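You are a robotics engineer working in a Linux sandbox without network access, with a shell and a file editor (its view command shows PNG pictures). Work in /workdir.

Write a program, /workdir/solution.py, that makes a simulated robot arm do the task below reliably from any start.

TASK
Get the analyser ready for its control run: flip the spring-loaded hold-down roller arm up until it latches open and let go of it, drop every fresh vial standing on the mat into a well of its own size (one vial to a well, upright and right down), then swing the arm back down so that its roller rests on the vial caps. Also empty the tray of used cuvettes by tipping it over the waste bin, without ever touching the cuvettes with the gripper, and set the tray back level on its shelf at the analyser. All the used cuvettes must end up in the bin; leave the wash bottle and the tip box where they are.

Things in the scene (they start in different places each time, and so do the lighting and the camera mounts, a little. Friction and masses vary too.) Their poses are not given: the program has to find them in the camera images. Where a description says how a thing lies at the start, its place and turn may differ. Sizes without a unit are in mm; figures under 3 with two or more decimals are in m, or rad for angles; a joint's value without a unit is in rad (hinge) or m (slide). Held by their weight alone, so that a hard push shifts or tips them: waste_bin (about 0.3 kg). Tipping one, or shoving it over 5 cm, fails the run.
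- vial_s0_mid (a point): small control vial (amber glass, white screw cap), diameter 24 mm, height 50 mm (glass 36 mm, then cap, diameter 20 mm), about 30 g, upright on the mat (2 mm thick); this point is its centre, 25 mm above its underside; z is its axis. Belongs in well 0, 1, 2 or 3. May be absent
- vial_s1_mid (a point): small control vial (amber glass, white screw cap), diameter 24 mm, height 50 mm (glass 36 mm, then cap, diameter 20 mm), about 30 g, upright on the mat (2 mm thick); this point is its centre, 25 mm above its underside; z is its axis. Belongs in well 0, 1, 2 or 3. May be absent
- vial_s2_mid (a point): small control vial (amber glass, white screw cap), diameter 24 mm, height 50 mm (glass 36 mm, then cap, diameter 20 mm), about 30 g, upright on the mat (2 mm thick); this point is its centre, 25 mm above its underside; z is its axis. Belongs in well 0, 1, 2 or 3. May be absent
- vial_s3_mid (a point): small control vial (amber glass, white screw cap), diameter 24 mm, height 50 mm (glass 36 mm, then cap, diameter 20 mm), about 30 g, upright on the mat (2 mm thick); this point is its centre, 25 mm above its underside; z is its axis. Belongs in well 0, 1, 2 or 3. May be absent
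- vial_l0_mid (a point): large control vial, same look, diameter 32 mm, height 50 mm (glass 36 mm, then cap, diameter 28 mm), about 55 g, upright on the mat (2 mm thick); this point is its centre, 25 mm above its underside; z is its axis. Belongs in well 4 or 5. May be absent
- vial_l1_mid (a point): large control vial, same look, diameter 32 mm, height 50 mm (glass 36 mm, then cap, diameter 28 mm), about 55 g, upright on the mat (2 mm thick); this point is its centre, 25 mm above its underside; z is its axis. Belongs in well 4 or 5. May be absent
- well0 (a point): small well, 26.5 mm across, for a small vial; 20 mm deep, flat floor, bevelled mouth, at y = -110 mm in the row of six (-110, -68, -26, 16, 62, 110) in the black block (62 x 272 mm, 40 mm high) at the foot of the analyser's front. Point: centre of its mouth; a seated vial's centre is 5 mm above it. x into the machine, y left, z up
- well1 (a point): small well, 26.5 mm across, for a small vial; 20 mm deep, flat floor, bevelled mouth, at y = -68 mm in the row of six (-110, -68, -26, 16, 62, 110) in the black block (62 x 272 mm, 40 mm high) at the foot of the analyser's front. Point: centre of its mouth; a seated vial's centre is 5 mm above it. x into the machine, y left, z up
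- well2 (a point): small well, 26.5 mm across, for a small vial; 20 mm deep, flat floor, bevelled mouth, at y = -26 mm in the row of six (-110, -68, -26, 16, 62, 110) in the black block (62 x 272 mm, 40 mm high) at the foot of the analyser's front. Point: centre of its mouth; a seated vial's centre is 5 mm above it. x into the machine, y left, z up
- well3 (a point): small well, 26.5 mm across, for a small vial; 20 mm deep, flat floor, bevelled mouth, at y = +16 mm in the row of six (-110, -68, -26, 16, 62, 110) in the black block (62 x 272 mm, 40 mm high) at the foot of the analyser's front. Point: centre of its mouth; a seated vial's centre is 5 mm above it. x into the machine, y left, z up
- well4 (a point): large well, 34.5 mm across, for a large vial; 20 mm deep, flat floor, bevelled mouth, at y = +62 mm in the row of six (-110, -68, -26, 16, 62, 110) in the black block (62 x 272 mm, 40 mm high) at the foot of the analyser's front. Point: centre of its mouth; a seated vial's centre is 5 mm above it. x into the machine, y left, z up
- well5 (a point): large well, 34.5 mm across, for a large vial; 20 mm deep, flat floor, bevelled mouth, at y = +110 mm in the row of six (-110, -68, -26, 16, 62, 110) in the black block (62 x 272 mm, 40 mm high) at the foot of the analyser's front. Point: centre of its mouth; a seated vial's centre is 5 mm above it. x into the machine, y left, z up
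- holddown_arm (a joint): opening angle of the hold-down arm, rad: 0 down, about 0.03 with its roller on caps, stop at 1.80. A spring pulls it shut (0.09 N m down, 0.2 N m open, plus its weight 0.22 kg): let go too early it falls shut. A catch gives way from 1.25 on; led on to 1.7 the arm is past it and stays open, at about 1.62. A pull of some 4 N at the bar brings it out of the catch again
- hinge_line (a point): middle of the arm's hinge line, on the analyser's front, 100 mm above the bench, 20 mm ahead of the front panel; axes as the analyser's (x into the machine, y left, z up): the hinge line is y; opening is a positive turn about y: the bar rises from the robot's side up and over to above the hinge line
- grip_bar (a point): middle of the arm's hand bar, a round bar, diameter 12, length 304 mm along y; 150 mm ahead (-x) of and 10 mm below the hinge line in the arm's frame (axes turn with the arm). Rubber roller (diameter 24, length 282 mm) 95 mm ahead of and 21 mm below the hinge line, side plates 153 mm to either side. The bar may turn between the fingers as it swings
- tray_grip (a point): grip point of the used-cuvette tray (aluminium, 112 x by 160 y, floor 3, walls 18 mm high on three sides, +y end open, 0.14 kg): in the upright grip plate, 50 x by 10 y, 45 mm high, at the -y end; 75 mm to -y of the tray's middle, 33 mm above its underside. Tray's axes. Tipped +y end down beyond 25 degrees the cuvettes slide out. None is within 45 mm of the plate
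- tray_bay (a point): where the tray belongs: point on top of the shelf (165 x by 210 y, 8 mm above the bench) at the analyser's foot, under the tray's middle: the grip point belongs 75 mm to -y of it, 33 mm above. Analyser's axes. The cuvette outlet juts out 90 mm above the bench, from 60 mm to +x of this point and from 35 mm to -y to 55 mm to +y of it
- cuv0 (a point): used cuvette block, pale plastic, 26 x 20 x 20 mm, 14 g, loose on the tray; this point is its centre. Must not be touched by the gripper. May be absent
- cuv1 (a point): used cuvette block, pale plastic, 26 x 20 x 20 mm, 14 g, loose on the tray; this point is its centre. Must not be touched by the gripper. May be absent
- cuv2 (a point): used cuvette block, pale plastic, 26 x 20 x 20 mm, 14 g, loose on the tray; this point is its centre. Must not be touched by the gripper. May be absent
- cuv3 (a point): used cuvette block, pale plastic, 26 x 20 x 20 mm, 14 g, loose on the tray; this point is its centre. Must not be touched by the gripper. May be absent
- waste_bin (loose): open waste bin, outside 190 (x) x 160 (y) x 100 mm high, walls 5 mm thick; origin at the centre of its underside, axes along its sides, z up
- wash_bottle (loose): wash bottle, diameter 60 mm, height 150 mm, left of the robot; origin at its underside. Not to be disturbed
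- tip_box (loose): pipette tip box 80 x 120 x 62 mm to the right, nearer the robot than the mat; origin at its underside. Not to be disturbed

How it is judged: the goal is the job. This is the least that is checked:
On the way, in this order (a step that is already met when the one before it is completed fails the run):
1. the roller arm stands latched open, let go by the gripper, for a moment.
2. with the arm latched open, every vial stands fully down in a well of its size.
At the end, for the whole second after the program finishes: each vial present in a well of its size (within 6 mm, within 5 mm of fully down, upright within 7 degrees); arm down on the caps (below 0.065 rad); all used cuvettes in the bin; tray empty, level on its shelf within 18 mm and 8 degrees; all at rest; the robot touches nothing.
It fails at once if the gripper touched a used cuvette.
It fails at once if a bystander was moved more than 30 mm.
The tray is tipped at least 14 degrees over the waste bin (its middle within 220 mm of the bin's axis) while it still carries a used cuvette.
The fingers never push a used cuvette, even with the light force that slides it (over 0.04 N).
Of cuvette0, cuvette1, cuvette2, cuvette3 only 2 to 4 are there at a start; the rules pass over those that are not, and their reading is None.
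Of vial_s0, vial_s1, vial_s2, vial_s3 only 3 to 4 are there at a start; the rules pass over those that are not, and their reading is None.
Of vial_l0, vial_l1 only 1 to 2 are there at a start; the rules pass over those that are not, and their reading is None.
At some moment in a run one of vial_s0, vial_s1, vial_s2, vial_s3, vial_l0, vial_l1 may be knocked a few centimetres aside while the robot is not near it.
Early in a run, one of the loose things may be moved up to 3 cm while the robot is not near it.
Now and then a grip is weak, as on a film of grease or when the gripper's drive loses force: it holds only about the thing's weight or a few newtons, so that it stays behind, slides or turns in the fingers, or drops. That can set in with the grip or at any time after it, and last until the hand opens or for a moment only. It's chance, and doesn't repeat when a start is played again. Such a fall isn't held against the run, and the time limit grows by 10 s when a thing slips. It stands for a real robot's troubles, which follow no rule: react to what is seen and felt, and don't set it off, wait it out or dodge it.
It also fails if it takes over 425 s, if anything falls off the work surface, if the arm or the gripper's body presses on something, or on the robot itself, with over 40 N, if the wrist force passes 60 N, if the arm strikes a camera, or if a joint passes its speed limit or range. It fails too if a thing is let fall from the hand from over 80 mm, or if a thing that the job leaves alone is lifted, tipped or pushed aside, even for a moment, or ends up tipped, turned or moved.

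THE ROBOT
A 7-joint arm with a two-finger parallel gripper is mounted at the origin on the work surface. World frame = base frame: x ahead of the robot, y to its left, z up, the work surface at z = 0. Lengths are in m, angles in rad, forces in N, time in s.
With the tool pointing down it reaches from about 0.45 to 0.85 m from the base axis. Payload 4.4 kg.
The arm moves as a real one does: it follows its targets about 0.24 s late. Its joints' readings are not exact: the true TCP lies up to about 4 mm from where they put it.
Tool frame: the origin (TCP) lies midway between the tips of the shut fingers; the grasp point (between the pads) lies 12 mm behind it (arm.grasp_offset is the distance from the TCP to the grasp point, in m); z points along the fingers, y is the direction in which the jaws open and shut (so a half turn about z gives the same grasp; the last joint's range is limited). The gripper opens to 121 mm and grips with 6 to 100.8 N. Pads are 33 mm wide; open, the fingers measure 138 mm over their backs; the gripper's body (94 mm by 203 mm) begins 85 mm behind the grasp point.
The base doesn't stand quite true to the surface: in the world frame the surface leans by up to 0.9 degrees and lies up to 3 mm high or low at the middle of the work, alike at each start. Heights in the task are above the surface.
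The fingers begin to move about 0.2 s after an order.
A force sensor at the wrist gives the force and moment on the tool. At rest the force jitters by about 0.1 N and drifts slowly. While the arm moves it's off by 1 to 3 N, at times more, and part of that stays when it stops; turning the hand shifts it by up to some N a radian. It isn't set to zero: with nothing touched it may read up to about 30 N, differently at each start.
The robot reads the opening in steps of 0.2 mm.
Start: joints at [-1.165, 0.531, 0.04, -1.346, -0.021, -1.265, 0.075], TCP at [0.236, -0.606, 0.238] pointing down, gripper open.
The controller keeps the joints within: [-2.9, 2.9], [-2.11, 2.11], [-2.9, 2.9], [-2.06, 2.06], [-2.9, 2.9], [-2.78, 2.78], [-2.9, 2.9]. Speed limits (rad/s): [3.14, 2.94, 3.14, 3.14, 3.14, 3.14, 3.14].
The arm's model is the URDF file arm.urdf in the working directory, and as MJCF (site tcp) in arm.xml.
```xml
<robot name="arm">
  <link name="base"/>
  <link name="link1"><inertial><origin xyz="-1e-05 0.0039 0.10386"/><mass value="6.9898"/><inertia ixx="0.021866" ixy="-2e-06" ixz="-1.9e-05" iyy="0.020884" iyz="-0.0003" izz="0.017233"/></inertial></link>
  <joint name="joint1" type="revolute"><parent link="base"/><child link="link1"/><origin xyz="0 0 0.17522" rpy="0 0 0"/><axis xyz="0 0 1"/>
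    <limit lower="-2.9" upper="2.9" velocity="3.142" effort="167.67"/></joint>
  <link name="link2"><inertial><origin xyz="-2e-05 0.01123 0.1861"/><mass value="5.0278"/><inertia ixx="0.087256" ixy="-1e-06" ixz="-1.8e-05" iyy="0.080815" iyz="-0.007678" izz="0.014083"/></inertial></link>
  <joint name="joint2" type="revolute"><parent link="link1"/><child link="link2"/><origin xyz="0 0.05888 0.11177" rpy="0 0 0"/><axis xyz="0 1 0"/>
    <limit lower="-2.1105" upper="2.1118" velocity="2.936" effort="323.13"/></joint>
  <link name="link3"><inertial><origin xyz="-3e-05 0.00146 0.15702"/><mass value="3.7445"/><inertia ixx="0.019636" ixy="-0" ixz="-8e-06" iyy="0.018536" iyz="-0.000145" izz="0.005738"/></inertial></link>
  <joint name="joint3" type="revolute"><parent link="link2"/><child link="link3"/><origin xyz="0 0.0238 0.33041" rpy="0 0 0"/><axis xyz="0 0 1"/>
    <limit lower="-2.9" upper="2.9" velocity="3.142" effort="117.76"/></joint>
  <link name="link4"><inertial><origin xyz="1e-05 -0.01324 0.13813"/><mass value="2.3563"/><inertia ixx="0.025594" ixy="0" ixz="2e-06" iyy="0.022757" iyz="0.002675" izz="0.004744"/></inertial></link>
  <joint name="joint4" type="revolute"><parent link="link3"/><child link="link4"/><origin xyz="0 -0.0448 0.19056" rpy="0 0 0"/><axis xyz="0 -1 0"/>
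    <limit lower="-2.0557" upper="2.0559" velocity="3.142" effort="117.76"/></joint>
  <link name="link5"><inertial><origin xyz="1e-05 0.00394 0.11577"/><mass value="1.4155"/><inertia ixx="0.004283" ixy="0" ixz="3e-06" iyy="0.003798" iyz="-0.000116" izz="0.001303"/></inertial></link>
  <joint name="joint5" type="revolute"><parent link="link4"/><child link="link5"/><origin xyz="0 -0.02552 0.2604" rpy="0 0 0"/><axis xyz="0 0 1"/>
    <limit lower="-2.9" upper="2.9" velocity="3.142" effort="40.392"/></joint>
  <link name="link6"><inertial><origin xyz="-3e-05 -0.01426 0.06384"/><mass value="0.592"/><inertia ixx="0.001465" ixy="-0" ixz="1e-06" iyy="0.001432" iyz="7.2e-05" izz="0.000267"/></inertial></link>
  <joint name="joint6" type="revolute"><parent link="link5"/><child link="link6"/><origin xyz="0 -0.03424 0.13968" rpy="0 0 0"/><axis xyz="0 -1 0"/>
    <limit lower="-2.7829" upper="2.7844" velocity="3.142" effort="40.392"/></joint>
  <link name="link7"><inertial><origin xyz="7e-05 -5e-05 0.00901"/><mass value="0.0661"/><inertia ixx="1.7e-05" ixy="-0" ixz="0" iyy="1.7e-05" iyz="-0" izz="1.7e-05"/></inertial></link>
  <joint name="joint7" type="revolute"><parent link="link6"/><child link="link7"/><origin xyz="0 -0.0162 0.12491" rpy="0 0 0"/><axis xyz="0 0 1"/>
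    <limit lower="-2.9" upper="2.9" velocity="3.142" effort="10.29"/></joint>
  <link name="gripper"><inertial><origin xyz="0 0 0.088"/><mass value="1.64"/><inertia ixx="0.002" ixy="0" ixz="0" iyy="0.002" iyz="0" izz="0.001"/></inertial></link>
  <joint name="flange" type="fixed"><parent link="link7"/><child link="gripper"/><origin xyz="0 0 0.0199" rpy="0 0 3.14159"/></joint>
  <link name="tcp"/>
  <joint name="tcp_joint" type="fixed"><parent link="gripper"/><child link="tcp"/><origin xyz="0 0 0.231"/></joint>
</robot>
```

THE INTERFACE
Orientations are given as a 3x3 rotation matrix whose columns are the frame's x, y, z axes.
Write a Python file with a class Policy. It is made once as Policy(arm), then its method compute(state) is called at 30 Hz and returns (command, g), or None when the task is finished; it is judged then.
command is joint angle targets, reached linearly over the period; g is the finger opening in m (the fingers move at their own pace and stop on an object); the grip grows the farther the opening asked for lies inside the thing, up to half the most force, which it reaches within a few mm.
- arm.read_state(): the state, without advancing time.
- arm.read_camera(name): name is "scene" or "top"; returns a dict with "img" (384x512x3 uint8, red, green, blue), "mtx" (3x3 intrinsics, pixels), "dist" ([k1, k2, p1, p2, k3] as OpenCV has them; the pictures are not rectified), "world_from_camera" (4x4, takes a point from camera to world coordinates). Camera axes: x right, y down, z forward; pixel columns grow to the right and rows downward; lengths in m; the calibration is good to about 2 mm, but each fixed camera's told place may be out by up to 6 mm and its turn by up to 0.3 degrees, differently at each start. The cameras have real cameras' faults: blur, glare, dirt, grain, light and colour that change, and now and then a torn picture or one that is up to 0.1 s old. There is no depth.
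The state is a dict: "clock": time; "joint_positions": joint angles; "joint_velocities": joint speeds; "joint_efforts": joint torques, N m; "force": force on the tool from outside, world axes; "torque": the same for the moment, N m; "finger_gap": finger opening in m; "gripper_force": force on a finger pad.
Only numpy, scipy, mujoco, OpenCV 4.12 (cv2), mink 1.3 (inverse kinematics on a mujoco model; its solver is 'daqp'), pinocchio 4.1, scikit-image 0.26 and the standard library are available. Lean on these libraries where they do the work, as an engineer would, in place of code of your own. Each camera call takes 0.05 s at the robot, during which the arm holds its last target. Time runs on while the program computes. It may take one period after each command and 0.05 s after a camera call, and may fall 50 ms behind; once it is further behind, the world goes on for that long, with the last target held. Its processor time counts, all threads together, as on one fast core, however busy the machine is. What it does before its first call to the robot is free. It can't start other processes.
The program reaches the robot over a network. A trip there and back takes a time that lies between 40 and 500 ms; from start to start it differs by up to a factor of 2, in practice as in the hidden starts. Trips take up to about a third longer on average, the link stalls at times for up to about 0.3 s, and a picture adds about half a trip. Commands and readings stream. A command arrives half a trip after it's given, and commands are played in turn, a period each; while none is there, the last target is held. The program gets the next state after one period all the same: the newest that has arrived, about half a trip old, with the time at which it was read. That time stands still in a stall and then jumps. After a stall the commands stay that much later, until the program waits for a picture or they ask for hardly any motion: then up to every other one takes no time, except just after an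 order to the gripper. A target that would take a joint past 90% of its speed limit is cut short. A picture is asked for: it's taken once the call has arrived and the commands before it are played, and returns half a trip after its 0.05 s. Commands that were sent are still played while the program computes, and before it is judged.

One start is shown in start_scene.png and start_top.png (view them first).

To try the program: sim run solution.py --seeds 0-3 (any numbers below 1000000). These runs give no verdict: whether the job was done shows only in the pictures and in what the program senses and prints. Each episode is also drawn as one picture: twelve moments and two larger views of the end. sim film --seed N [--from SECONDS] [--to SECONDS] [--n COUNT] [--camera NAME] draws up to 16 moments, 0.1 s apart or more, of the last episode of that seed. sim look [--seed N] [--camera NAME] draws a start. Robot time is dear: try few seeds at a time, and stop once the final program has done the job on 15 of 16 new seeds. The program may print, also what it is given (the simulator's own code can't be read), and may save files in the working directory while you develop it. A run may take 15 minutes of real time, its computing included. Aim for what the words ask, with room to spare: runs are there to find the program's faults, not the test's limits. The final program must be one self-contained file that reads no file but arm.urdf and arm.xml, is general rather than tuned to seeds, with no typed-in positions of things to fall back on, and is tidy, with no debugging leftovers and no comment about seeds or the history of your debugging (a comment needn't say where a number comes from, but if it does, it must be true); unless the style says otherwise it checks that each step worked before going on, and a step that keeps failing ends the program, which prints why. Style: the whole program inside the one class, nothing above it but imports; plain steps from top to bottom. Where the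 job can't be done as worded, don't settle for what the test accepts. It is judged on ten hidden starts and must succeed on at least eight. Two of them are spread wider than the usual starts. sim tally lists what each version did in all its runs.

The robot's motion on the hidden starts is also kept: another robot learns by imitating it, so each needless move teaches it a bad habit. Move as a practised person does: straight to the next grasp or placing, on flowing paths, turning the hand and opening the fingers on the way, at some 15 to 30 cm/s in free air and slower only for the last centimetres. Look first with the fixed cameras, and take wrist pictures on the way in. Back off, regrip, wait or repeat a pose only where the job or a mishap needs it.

```bash
cd /workdir; ls -la; cat arm.xml; sim --help; nproc
```

View /workdir/start_scene.png

View /workdir/start_top.png

```text
total 704
drwxr-xr-x  3 agent agent   4096 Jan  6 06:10 .
drwxr-xr-x 23 root  root    4096 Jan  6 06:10 ..
-rw-r--r--  1 agent agent   3484 Jan  1  1970 arm.urdf
-rw-r--r--  1 agent agent   2417 Jan  1  1970 arm.xml
drwxr-xr-x  2 agent agent   4096 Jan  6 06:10 pics
-rw-r--r--  1 agent agent 289034 Jan  1  1970 start_scene.png
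-rw-r--r--  1 agent agent 406153 Jan  1  1970 start_top.png
<mujoco model="arm">
  <compiler angle="radian" eulerseq="XYZ"/>
  <worldbody>
    <body name="link1" pos="0 0 0.17522" euler="0 0 0">
      <joint name="joint1" axis="0 0 1" range="-2.9 2.9" armature="4.79"/>
      <inertial pos="-1e-05 0.0039 0.10386" mass="6.9898" fullinertia="0.021866 0.020884 0.017233 -2e-06 -1.9e-05 -0.0003"/>
      <body name="link2" pos="0 0.05888 0.11177" euler="0 0 0">
        <joint name="joint2" axis="0 1 0" range="-2.1105 2.1118" armature="12.2"/>
        <inertial pos="-2e-05 0.01123 0.1861" mass="5.0278" fullinertia="0.087256 0.080815 0.014083 -1e-06 -1.8e-05 -0.007678"/>
        <body name="link3" pos="0 0.0238 0.33041" euler="0 0 0">
          <joint name="joint3" axis="0 0 1" range="-2.9 2.9" armature="2.65"/>
          <inertial pos="-3e-05 0.00146 0.15702" mass="3.7445" fullinertia="0.019636 0.018536 0.005738 -0 -8e-06 -0.000145"/>
          <body name="link4" pos="0 -0.0448 0.19056" euler="0 0 0">
            <joint name="joint4" axis="0 -1 0" range="-2.0557 2.0559" armature="1.63"/>
            <inertial pos="1e-05 -0.01324 0.13813" mass="2.3563" fullinertia="0.025594 0.022757 0.004744 0 2e-06 0.002675"/>
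            <body name="link5" pos="0 -0.02552 0.2604" euler="0 0 0">
              <joint name="joint5" axis="0 0 1" range="-2.9 2.9" armature="0.284"/>
              <inertial pos="1e-05 0.00394 0.11577" mass="1.4155" fullinertia="0.004283 0.003798 0.001303 0 3e-06 -0.000116"/>
              <body name="link6" pos="0 -0.03424 0.13968" euler="0 0 0">
                <joint name="joint6" axis="0 -1 0" range="-2.7829 2.7844" armature="0.27"/>
                <inertial pos="-3e-05 -0.01426 0.06384" mass="0.592" fullinertia="0.001465 0.001432 0.000267 -0 1e-06 7.2e-05"/>
                <body name="link7" pos="0 -0.0162 0.12491" euler="0 0 0">
                  <joint name="joint7" axis="0 0 1" range="-2.9 2.9" armature="0.0303"/>
                  <inertial pos="7e-05 -5e-05 0.00901" mass="0.0661" fullinertia="1.7e-05 1.7e-05 1.7e-05 -0 0 -0"/>
                  <body name="gripper" pos="0 0 0.0199" euler="0 0 3.14159">
                    <inertial pos="0 0 0.088" mass="1.64" diaginertia="0.002 0.002 0.001"/>
                    <site name="tcp" pos="0 0 0.231"/>
                  </body>
                </body>
              </body>
            </body>
          </body>
        </body>
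      </body>
    </body>
  </worldbody>
</mujoco>usage: sim [-h] {run,look,film,tally} ...

positional arguments:
  {run,look,film,tally}

options:
  -h, --help            show this help message and exit
4
```

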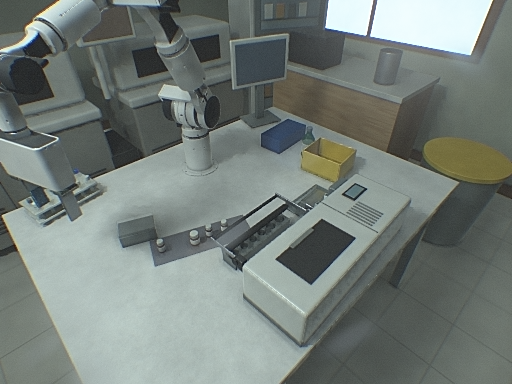

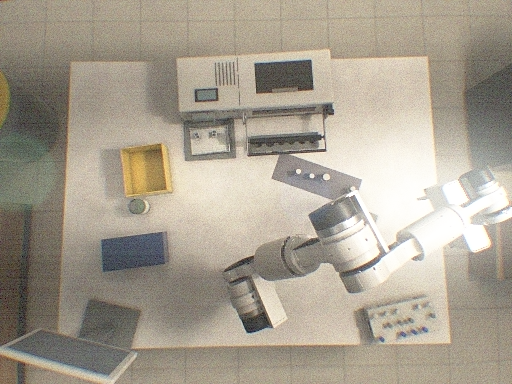

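```bash
cd /workdir; for c in run look film tally; do sim $c --help; done; ls pics; sim look --seed 1; sim look --seed 2 --camera top; ls pics; which python python3; python3 -c "import cv2,mujoco,mink,matplotlib; print(mujoco.__version__)"
```

```text
usage: sim run [-h] [--seeds SEEDS] [--film] program

positional arguments:
  program

options:
  -h, --help     show this help message and exit
  --seeds SEEDS
  --film
usage: sim look [-h] [--seed SEED] [--camera CAMERA]

options:
  -h, --help       show this help message and exit
  --seed SEED
  --camera CAMERA
usage: sim film [-h] [--seed SEED] [--from START] [--to STOP] [--n N]
                [--camera CAMERA]

options:
  -h, --help       show this help message and exit
  --seed SEED
  --from START
  --to STOP
  --n N
  --camera CAMERA
usage: sim tally [-h] [program]

positional arguments:
  program

options:
  -h, --help  show this help message and exit
picture: /workdir/pics/look_1.png
picture: /workdir/pics/look_2.png
look_1.png
look_2.png
/bin/python
/bin/python3
Traceback (most recent call last):
  File "<string>", line 1, in <module>
    import cv2,mujoco,mink,matplotlib; print(mujoco.__version__)
    ^^^^^^^^^^^^^^^^^^^^^^^^^^^^^^^^^
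ModuleNotFoundError: No module named 'matplotlib'
```

View /workdir/pics/look_1.png

View /workdir/pics/look_2.png

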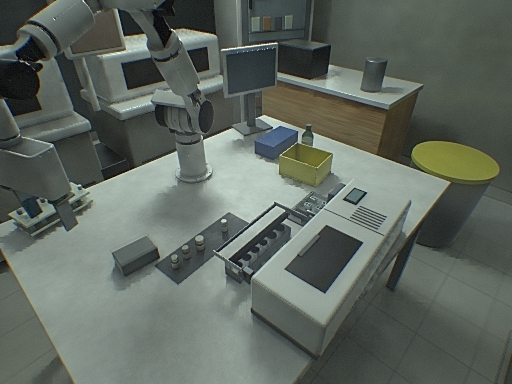

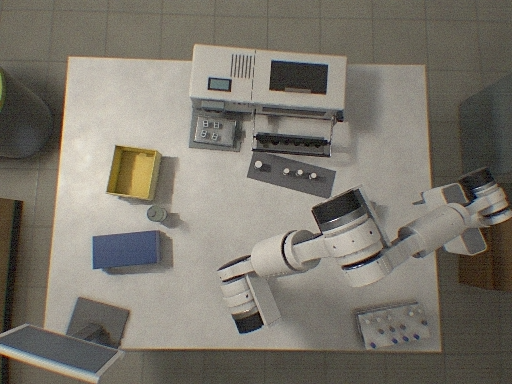

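```bash
cd /workdir; mkdir -p dev data; cat > dev/cap.py <<'E'
import numpy as np, pickle, time, os
class Policy:
    def __init__(s, arm):
        s.arm=arm; s.n=0
    def compute(s, st):
        if s.n==0:
            print(st, s.arm.grasp_offset, [a for a in dir(s.arm) if not a.startswith('_')])
            d={'scene':[],'top':[],'st':st}
            ts=[]
            for i in range(6):
                for c in ('scene','top'):
                    d[c].append(s.arm.read_camera(c)); ts.append(s.arm.read_state()['clock'])
            print(np.round(ts,3))
            k=len(os.listdir('/workdir/data'))
            name='/workdir/data/cap_%d_%d.pkl'%(time.time()*1000%1e9,os.getpid())
            pickle.dump(d,open(name,'wb')); print(name)
            for c in ('scene','top'): print({k:v for k,v in d[c][0].items() if k!='img'})
        s.n+=1
        if s.n>2: return None
        return st['joint_positions'],0.121
E
time sim run dev/cap.py --seeds 0-3
```

```text
seed 0: ran (7.92 s)
  peaks (forces smoothed over 0.04 s; joint_speed as a share of its limit): {'wrist_N': 0.02, 'joint_speed': 0.0}
  printed:
    {'clock': 0.0, 'joint_positions': array([-1.16471676,  0.53120152,  0.0403947 , -1.34647369, -0.02127452,
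           -1.26503273,  0.07542733]), 'joint_velocities': array([-1.06727513e-03, -4.42506512e-04, -9.19693380e-04,  4.01076832e-05,
            6.02937954e-04,  1.20766426e-03,  5.99476383e-06]), 'joint_efforts': array([ 6.81960890e-02, -5.03297094e+01, -2.16469695e+00,  1.65976456e+01,
           -1.00713223e+00, -7.67958708e-02,  5.66677302e-03]), 'force': array([  3.21919224,   6.20506103, -10.39461066]), 'torque': array([ 0.19820953, -0.01048716,  0.05218262]), 'gripper_force': 0.0, 'finger_gap': 0.121044} 0.0115 ['Unreachable', 'grasp_offset', 'read_camera', 'read_state']
    [0.358 0.908 1.433 1.917 2.467 2.983 3.558 4.117 4.65  5.217 5.75  6.258]
    /workdir/data/cap_215873133_1063.pkl
    {'mtx': array([[310.208,   0.   , 262.172],
           [  0.   , 309.776, 195.292],
           [  0.   ,   0.   ,   1.   ]]), 'dist': array([0., 0., 0., 0., 0.]), 'world_from_camera': array([[ 0.72373211,  0.43342823, -0.53698398,  1.05952522],
           [ 0.69007885, -0.45652121,  0.56158666, -0.660054  ],
           [-0.00173706, -0.77699958, -0.62949872,  0.82375986],
           [ 0.        ,  0.        ,  0.        ,  1.        ]])}
    {'mtx': array([[389.84,   0.  , 249.34],
           [  0.  , 389.84, 167.74],
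           [  0.  ,   0.  ,   1.  ]]), 'dist': array([ 0.16, -0.22,  0.  ,  0.  ,  0.  ]), 'world_from_camera': array([[-0.00734717, -0.98718018,  0.15944061,  0.19735417],
           [-0.99990489,  0.00539162, -0.0126942 ,  0.00820286],
           [ 0.01167182, -0.15951871, -0.9871259 ,  1.56415639],
           [ 0.        ,  0.        ,  0.        ,  1.        ]])}
seed 1: ran (6.83 s)
  peaks (forces smoothed over 0.04 s; joint_speed as a share of its limit): {'wrist_N': 0.02, 'joint_speed': 0.0}
  printed:
    {'clock': 0.0, 'joint_positions': array([-1.16469906,  0.53121775,  0.04037001, -1.34649131, -0.02126952,
           -1.26498591,  0.07539235]), 'joint_velocities': array([-9.23800381e-04, -7.81320238e-05,  9.52213357e-04,  8.88897252e-04,
            7.26097644e-04,  4.62918306e-04,  2.87087945e-04]), 'joint_efforts': array([ 6.90175050e-02, -5.03235973e+01, -2.16175863e+00,  1.66049214e+01,
           -1.00168763e+00, -7.44483903e-02,  5.57107373e-03]), 'force': array([ 0.92894672, -5.90279346, -2.68004902]), 'torque': array([ 0.01925938, -0.0141153 ,  0.01232364]), 'gripper_force': 0.0, 'finger_gap': 0.121044} 0.0115 ['Unreachable', 'grasp_offset', 'read_camera', 'read_state']
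    [0.3   0.8   1.192 1.658 2.083 2.533 3.    3.467 3.883 4.317 4.75  5.192]
    /workdir/data/cap_215869819_1067.pkl
    {'mtx': array([[310.208,   0.   , 262.172],
           [  0.   , 309.776, 195.292],
           [  0.   ,   0.   ,   1.   ]]), 'dist': array([0., 0., 0., 0., 0.]), 'world_from_camera': array([[ 0.73407604,  0.41194046, -0.53984945,  1.06250908],
           [ 0.6790534 , -0.44021724,  0.58744809, -0.68188129],
           [ 0.0043426 , -0.79781817, -0.6028825 ,  0.7856334 ],
           [ 0.        ,  0.        ,  0.        ,  1.        ]])}
    {'mtx': array([[389.84,   0.  , 249.34],
           [  0.  , 389.84, 167.74],
           [  0.  ,   0.  ,   1.  ]]), 'dist': array([ 0.16, -0.22,  0.  ,  0.  ,  0.  ]), 'world_from_camera': array([[-0.01993786, -0.98595575,  0.1658124 ,  0.17974381],
           [-0.99978525,  0.01872413, -0.00887999,  0.01900198],
           [ 0.00565059, -0.16595384, -0.98611733,  1.58501285],
           [ 0.        ,  0.        ,  0.        ,  1.        ]])}
seed 2: ran (6.2 s)
  peaks (forces smoothed over 0.04 s; joint_speed as a share of its limit): {'wrist_N': 0.02, 'joint_speed': 0.0}
  printed:
    {'clock': 0.0, 'joint_positions': array([-1.16467523,  0.53121835,  0.0403814 , -1.34647535, -0.02128878,
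           -1.26497171,  0.07540414]), 'joint_velocities': array([ 5.25490849e-04,  3.13333724e-04,  4.80858848e-04, -6.75179241e-04,
            6.04978222e-04, -3.77081585e-05, -1.62000484e-05]), 'joint_efforts': array([ 6.80858241e-02, -5.03292076e+01, -2.17089367e+00,  1.65975790e+01,
           -1.00545775e+00, -7.63810502e-02, -9.44445830e-04]), 'force': array([-0.24053178, -2.25975057, -8.91700149]), 'torque': array([ 0.05474359, -0.12720384,  0.02872884]), 'gripper_force': 0.0, 'finger_gap': 0.121044} 0.0115 ['Unreachable', 'grasp_offset', 'read_camera', 'read_state']
    [0.292 0.675 1.075 1.45  1.85  2.217 2.617 3.    3.383 3.758 4.167 4.608]
    /workdir/data/cap_215868933_1066.pkl
    {'mtx': array([[310.208,   0.   , 262.172],
           [  0.   , 309.776, 195.292],
           [  0.   ,   0.   ,   1.   ]]), 'dist': array([0., 0., 0., 0., 0.]), 'world_from_camera': array([[ 0.72171269,  0.42250589, -0.54828785,  1.07890431],
           [ 0.69181597, -0.46641618,  0.55122283, -0.65405076],
           [-0.02283543, -0.77713881, -0.6289148 ,  0.80955968],
           [ 0.        ,  0.        ,  0.        ,  1.        ]])}
    {'mtx': array([[389.84,   0.  , 249.34],
           [  0.  , 389.84, 167.74],
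           [  0.  ,   0.  ,   1.  ]]), 'dist': array([ 0.16, -0.22,  0.  ,  0.  ,  0.  ]), 'world_from_camera': array([[ 0.01432993, -0.98645371,  0.16341274,  0.19114708],
           [-0.99938102, -0.0193812 , -0.02935876,  0.036014  ],
           [ 0.03212819, -0.16289088, -0.98612085,  1.59019548],
           [ 0.        ,  0.        ,  0.        ,  1.        ]])}
seed 3: ran (6.76 s)
  peaks (forces smoothed over 0.04 s; joint_speed as a share of its limit): {'wrist_N': 0.02, 'joint_speed': 0.0}
  printed:
    {'clock': 0.0, 'joint_positions': array([-1.1646924 ,  0.53121517,  0.04036372, -1.34647736, -0.0212457 ,
           -1.26499524,  0.07540973]), 'joint_velocities': array([ 1.33457056e-05,  5.06974740e-04, -3.00747639e-04, -4.46737354e-04,
            1.29631937e-04, -8.78810419e-04, -1.44149150e-04]), 'joint_efforts': array([ 7.42912141e-02, -5.03265975e+01, -2.16770260e+00,  1.65919971e+01,
           -1.00561665e+00, -7.28334252e-02,  6.84669830e-03]), 'force': array([ 2.92497052, -0.01433785,  0.26812216]), 'torque': array([-0.00595378, -0.04282301,  0.01605755]), 'gripper_force': 0.0, 'finger_gap': 0.121044} 0.0115 ['Unreachable', 'grasp_offset', 'read_camera', 'read_state']
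    [0.3   0.742 1.217 1.617 2.058 2.483 2.908 3.342 3.783 4.2   4.675 5.125]
    /workdir/data/cap_215871806_1064.pkl
    {'mtx': array([[310.208,   0.   , 262.172],
           [  0.   , 309.776, 195.292],
           [  0.   ,   0.   ,   1.   ]]), 'dist': array([0., 0., 0., 0., 0.]), 'world_from_camera': array([[ 0.72071137,  0.43047803, -0.54338181,  1.07812139],
           [ 0.69318149, -0.45726763,  0.55714068, -0.66947683],
           [-0.00863409, -0.77819983, -0.62795738,  0.81099754],
           [ 0.        ,  0.        ,  0.        ,  1.        ]])}
    {'mtx': array([[389.84,   0.  , 249.34],
           [  0.  , 389.84, 167.74],
           [  0.  ,   0.  ,   1.  ]]), 'dist': array([ 0.16, -0.22,  0.  ,  0.  ,  0.  ]), 'world_from_camera': array([[ 0.02321774, -0.98993172,  0.1396285 ,  0.20417166],
           [-0.99970563, -0.02397335, -0.00373184,  0.01922692],
           [ 0.00704162, -0.13950075, -0.99019693,  1.59135221],
           [ 0.        ,  0.        ,  0.        ,  1.        ]])}
seed 0 drawn, picture: /workdir/pics/film_4_0.png
seed 1 drawn, picture: /workdir/pics/film_4_1.png
seed 2 drawn, picture: /workdir/pics/film_4_2.png
seed 3 drawn, picture: /workdir/pics/film_4_3.png
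4 run

real	0m23.388s
user	0m0.035s
sys	0m0.015s
```

```bash
cd /workdir; mv data/cap_215873133_1063.pkl data/s0.pkl; mv data/cap_215869819_1067.pkl data/s1.pkl; mv data/cap_215868933_1066.pkl data/s2.pkl; mv data/cap_215871806_1064.pkl data/s3.pkl
cat > dev/u.py <<'E'
import numpy as np, cv2, pickle
def load(n):
    d=pickle.load(open('/workdir/data/%s.pkl'%n,'rb')); out={}
    for c in ('scene','top'):
        f=dict(d[c][0]); f['img']=np.mean([x['img'] for x in d[c]],0).astype(np.float32); f['all']=[x['img'] for x in d[c]]; out[c]=f
    return out
def proj(f,P):
    P=np.asarray(P,float); sh=P.shape[:-1]; T=f['world_from_camera']; c=(P.reshape(-1,3)-T[:3,3])@T[:3,:3]
    x=c[:,:2]/c[:,2:]; r=(x**2).sum(1,keepdims=True); k=f['dist']; x=x*(1+k[0]*r+k[1]*r*r+k[4]*r**3)
    K=f['mtx']; return (x*[K[0,0],K[1,1]]+K[:2,2]).reshape(sh+(2,))
def ray(f,uv):
    x=cv2.undistortPoints(np.array(uv,float).reshape(-1,1,2),f['mtx'],f['dist']).reshape(-1,2)
    T=f['world_from_camera']; return T[:3,3], np.c_[x,np.ones(len(x))]@T[:3,:3].T
def onz(f,uv,z):
    o,d=ray(f,uv); return o+d*((z-o[2])/d[:,2:])
def crop(f,P,half,S,img=None):
    u=proj(f,P).round().astype(int); x0,y0=max(0,u[0]-half[0]),max(0,u[1]-half[1])
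    im=(f['img'] if img is None else img)[y0:y0+2*half[1],x0:x0+2*half[0]]
    return cv2.resize(im,None,fx=S,fy=S,interpolation=cv2.INTER_CUBIC),(x0,y0)
def save(n,im): cv2.imwrite('/workdir/pics/'+n+'.png',np.clip(im,0,255).astype(np.uint8)[...,::-1] if im.ndim==3 else np.clip(im,0,255).astype(np.uint8))
E
cat > dev/v.py <<'E'
from u import *
for s in (1,2):
  d=load('s%d'%s)
  for c in d:
    im,o=crop(d[c],[.62,0,.05],(110,80),6); save('z%d%s'%(s,c),im); print(o)
E
cd dev; python v.py
```

View /workdir/pics/z2top.png

View /workdir/pics/z2scene.png

View /workdir/pics/film_4_3.png

```text
(np.int64(191), np.int64(145))
(np.int64(140), np.int64(44))
(np.int64(192), np.int64(141))
(np.int64(138), np.int64(46))
```

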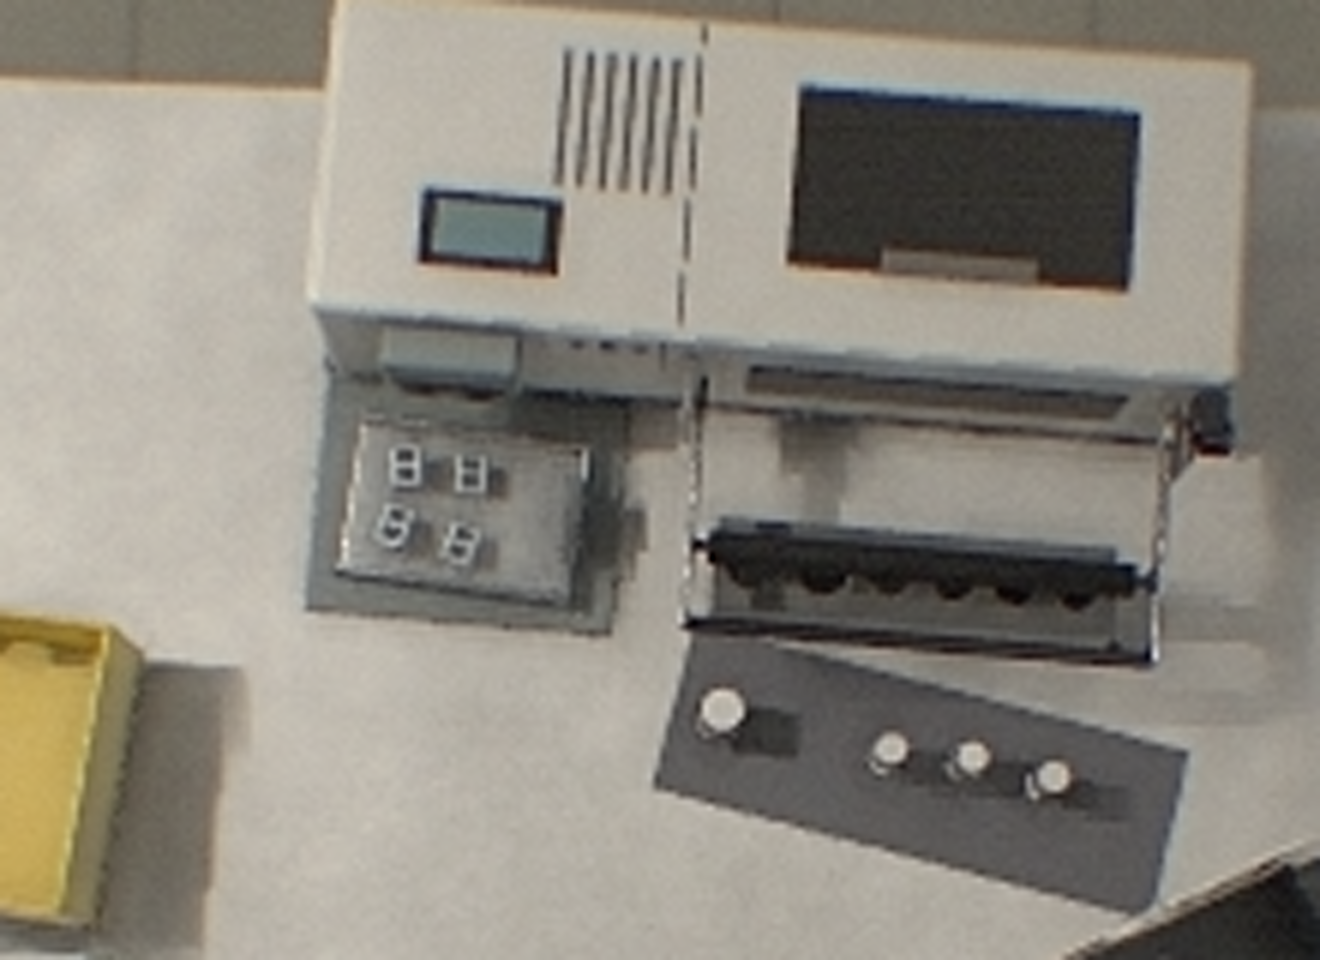

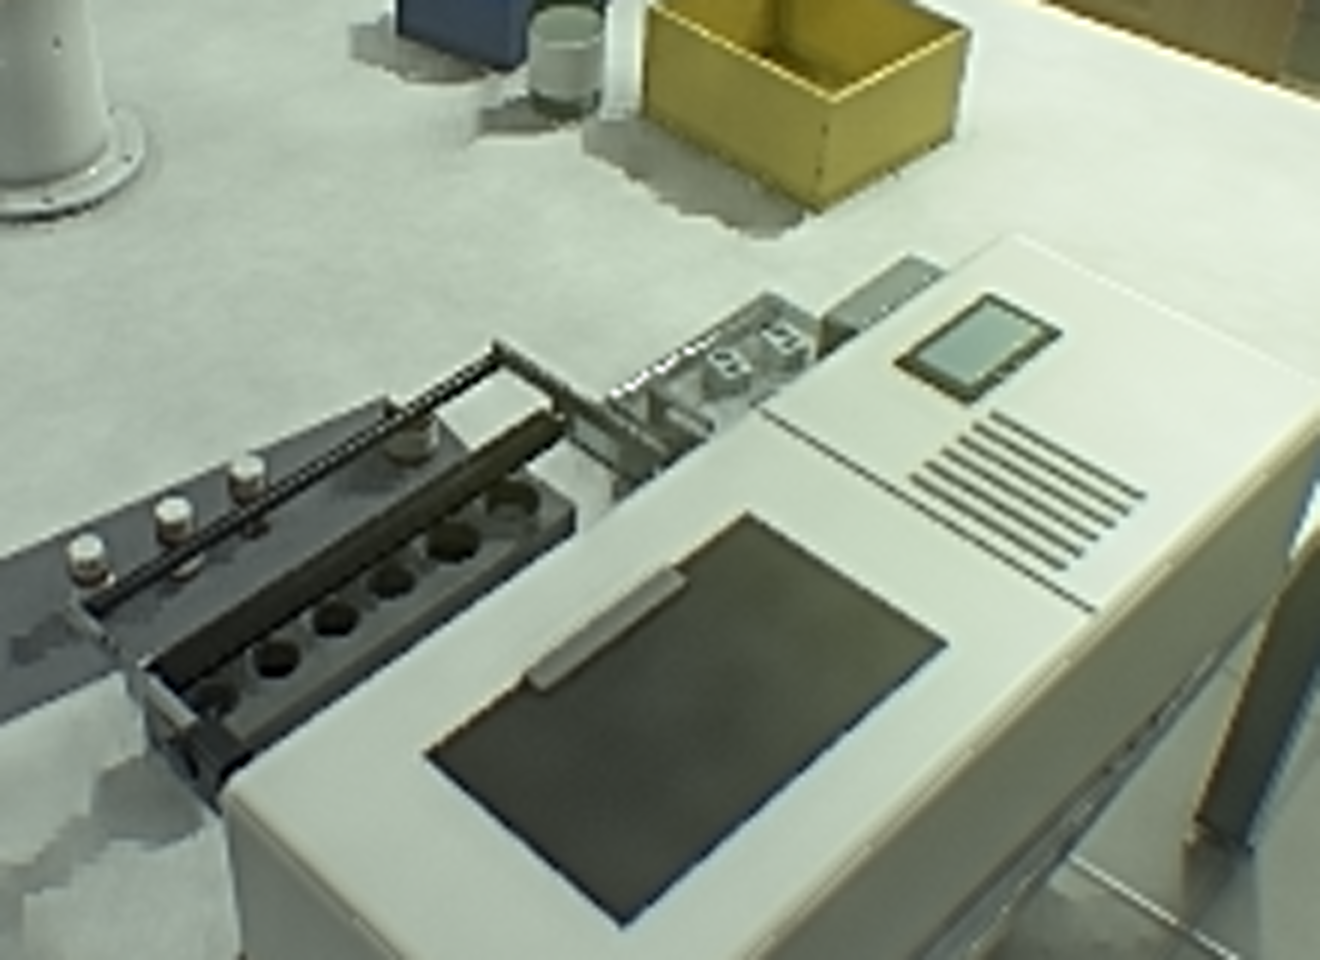

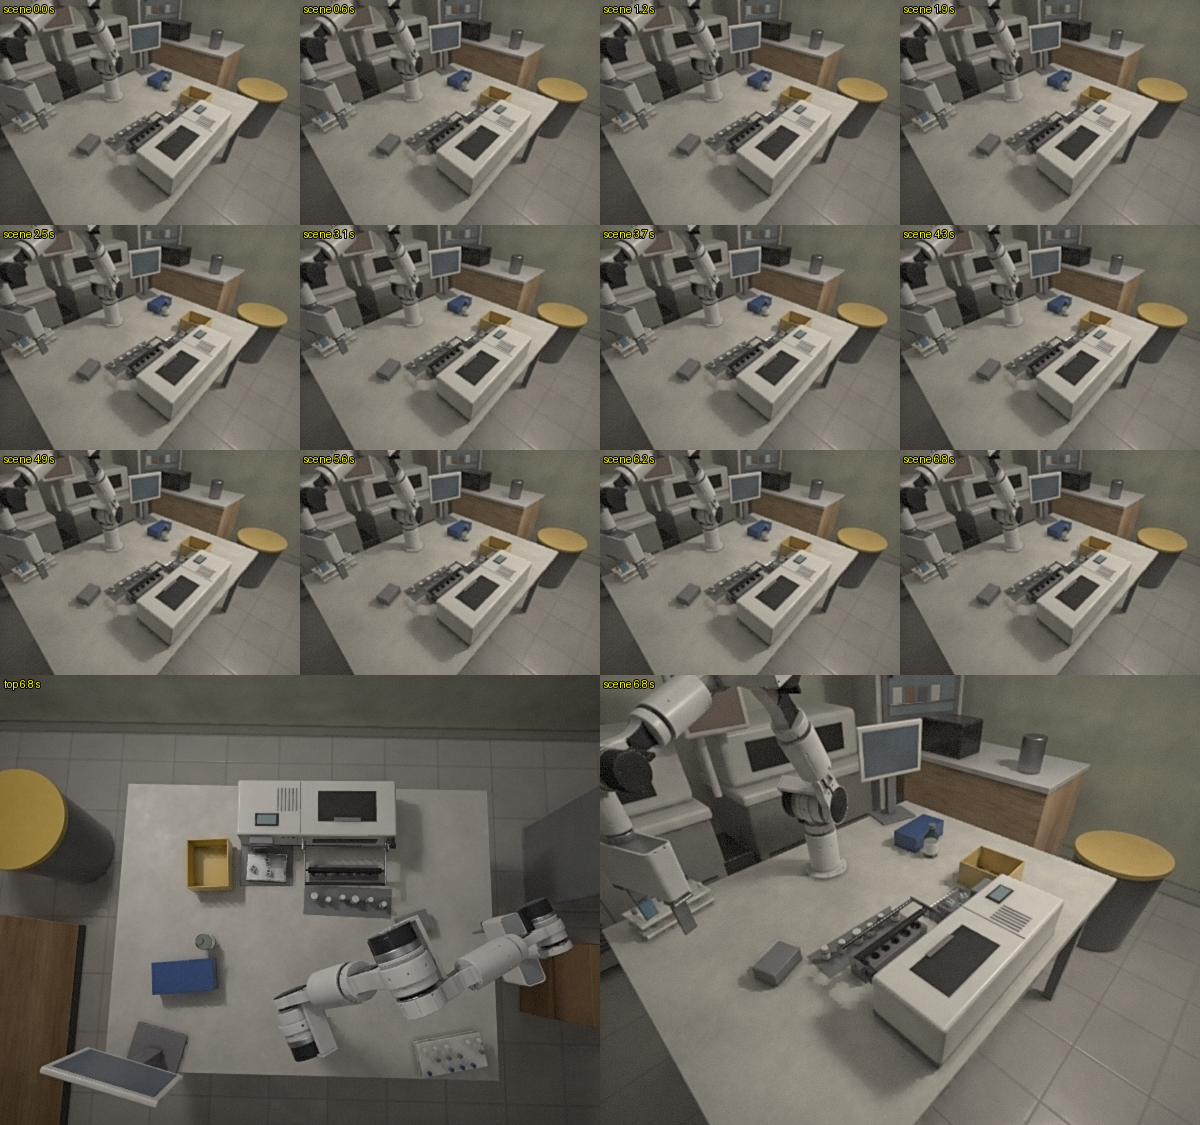

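```bash
cd /workdir; cat > dev/cap.py <<'E'
import numpy as np, pickle, time, os
class Policy:
    def __init__(s, arm):
        s.arm=arm; s.n=0
    def compute(s, st):
        if s.n==0:
            d={'scene':[],'top':[],'st':st}
            for i in range(4):
                for c in ('scene','top'):
                    d[c].append(s.arm.read_camera(c))
            name='/workdir/data/cap_%d_%d.pkl'%(time.time()*1000%1e9,os.getpid())
            pickle.dump(d,open(name,'wb')); print('SAVED',name)
        return None
E
cat > dev/run.sh <<'E'
#!/bin/bash
# run.sh program seeds prefix : runs and renames the saved logs by seed
cd /workdir; sim run $1 --seeds $2 | tee /tmp/last.txt
awk -v p=$3 '/^seed [0-9]+:/{s=$2; sub(":","",s)} /SAVED/{print "mv "$2" /workdir/data/"p s".pkl"}' /tmp/last.txt | sh
E
chmod +x dev/run.sh; dev/run.sh dev/cap.py 4-15 s >/dev/null; ls data
cd dev; cat > v.py <<'E'
from u import *
d=load('s2')
def tri(t,s):
    t=np.array([138,46])+(np.array(t)+.5)/6-.5; s=np.array([192,141])+(np.array(s)+.5)/6-.5
    (o1,d1),(o2,d2)=ray(d['top'],t),ray(d['scene'],s); d1,d2=d1[0],d2[0]
    a,b=np.linalg.lstsq(np.c_[d1,-d2],o2-o1,rcond=None)[0]; p,q=o1+a*d1,o2+b*d2
    return (p+q)/2,np.linalg.norm(p-q)
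pts=dict(barL=((690,623),(497,347)),barR=((1155,658),(88,612)),h1=((788,265),(748,512)),h2=((1131,291),(424,752)),h3=((1141,112),(624,927)),h4=((799,85),(949,643)),
d1=((417,265),(987,292)),d2=((558,276),(893,361)),d3=((564,198),(968,404)),d4=((422,186),(1064,332)),c1=((310,300),(1015,233)),c2=((1238,375),(228,795)),seam=((680,325),(758,405)),seam2=((706,25),(1097,611)),v=((1053,776),(88,547)),out=((380,366),(912,255)))
R={k:tri(*v) for k,v in pts.items()}
y=R['h1'][0]-R['h2'][0]; y[2]=0; y/=np.linalg.norm(y); x=np.array([y[1],-y[0],0]); o=(R['barL'][0]+R['barR'][0])/2+.15*x; o[2]=0
print(o,x)
for k,(p,e) in R.items(): print(k,np.round(1e3*np.array([(p-o)@x,(p-o)@y,p[2]])),round(e*1e3,1))
ims=[]
for s in range(16):
    ims.append(crop(load('s%d'%s)['top'],[.55,0.1,.05],(125,90),1.6)[0])
save('m',np.vstack([np.hstack(ims[i*4:i*4+4]) for i in range(4)]))
ims=[]
for s in range(16):
    ims.append(crop(load('s%d'%s)['scene'],[.55,0.,.05],(125,90),1.6)[0])
save('m2',np.vstack([np.hstack(ims[i*4:i*4+4]) for i in range(4)]))
E
python v.py
```

View /workdir/pics/m.png

View /workdir/pics/m2.png

```text
s0.pkl
s1.pkl
s10.pkl
s11.pkl
s12.pkl
s13.pkl
s14.pkl
s15.pkl
s2.pkl
s3.pkl
s4.pkl
s5.pkl
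s6.pkl
s7.pkl
s8.pkl
s9.pkl
[ 0.65170538 -0.17895676  0.        ] [ 0.99802657 -0.06279307  0.        ]
barL [-152.  150.  105.] 0.5
barR [-148. -150.  104.] 5.8
h1 [ 73. 105. 159.] 4.1
h2 [  73. -113.  163.] 2.4
h3 [ 191. -113.  164.] 4.5
h4 [192. 106. 159.] 6.8
d1 [ 52. 340. 157.] 4.5
d2 [ 53. 251. 159.] 4.0
d3 [102. 250. 160.] 7.1
d4 [103. 341. 158.] 7.3
c1 [ 26. 407. 150.] 2.0
c2 [  26. -185.  155.] 1.7
seam [ 26. 170. 160.] 5.6
seam2 [227. 169. 160.] 4.5
v [-225.  -99.   59.] 1.4
out [-11. 360. 140.] 4.1
```

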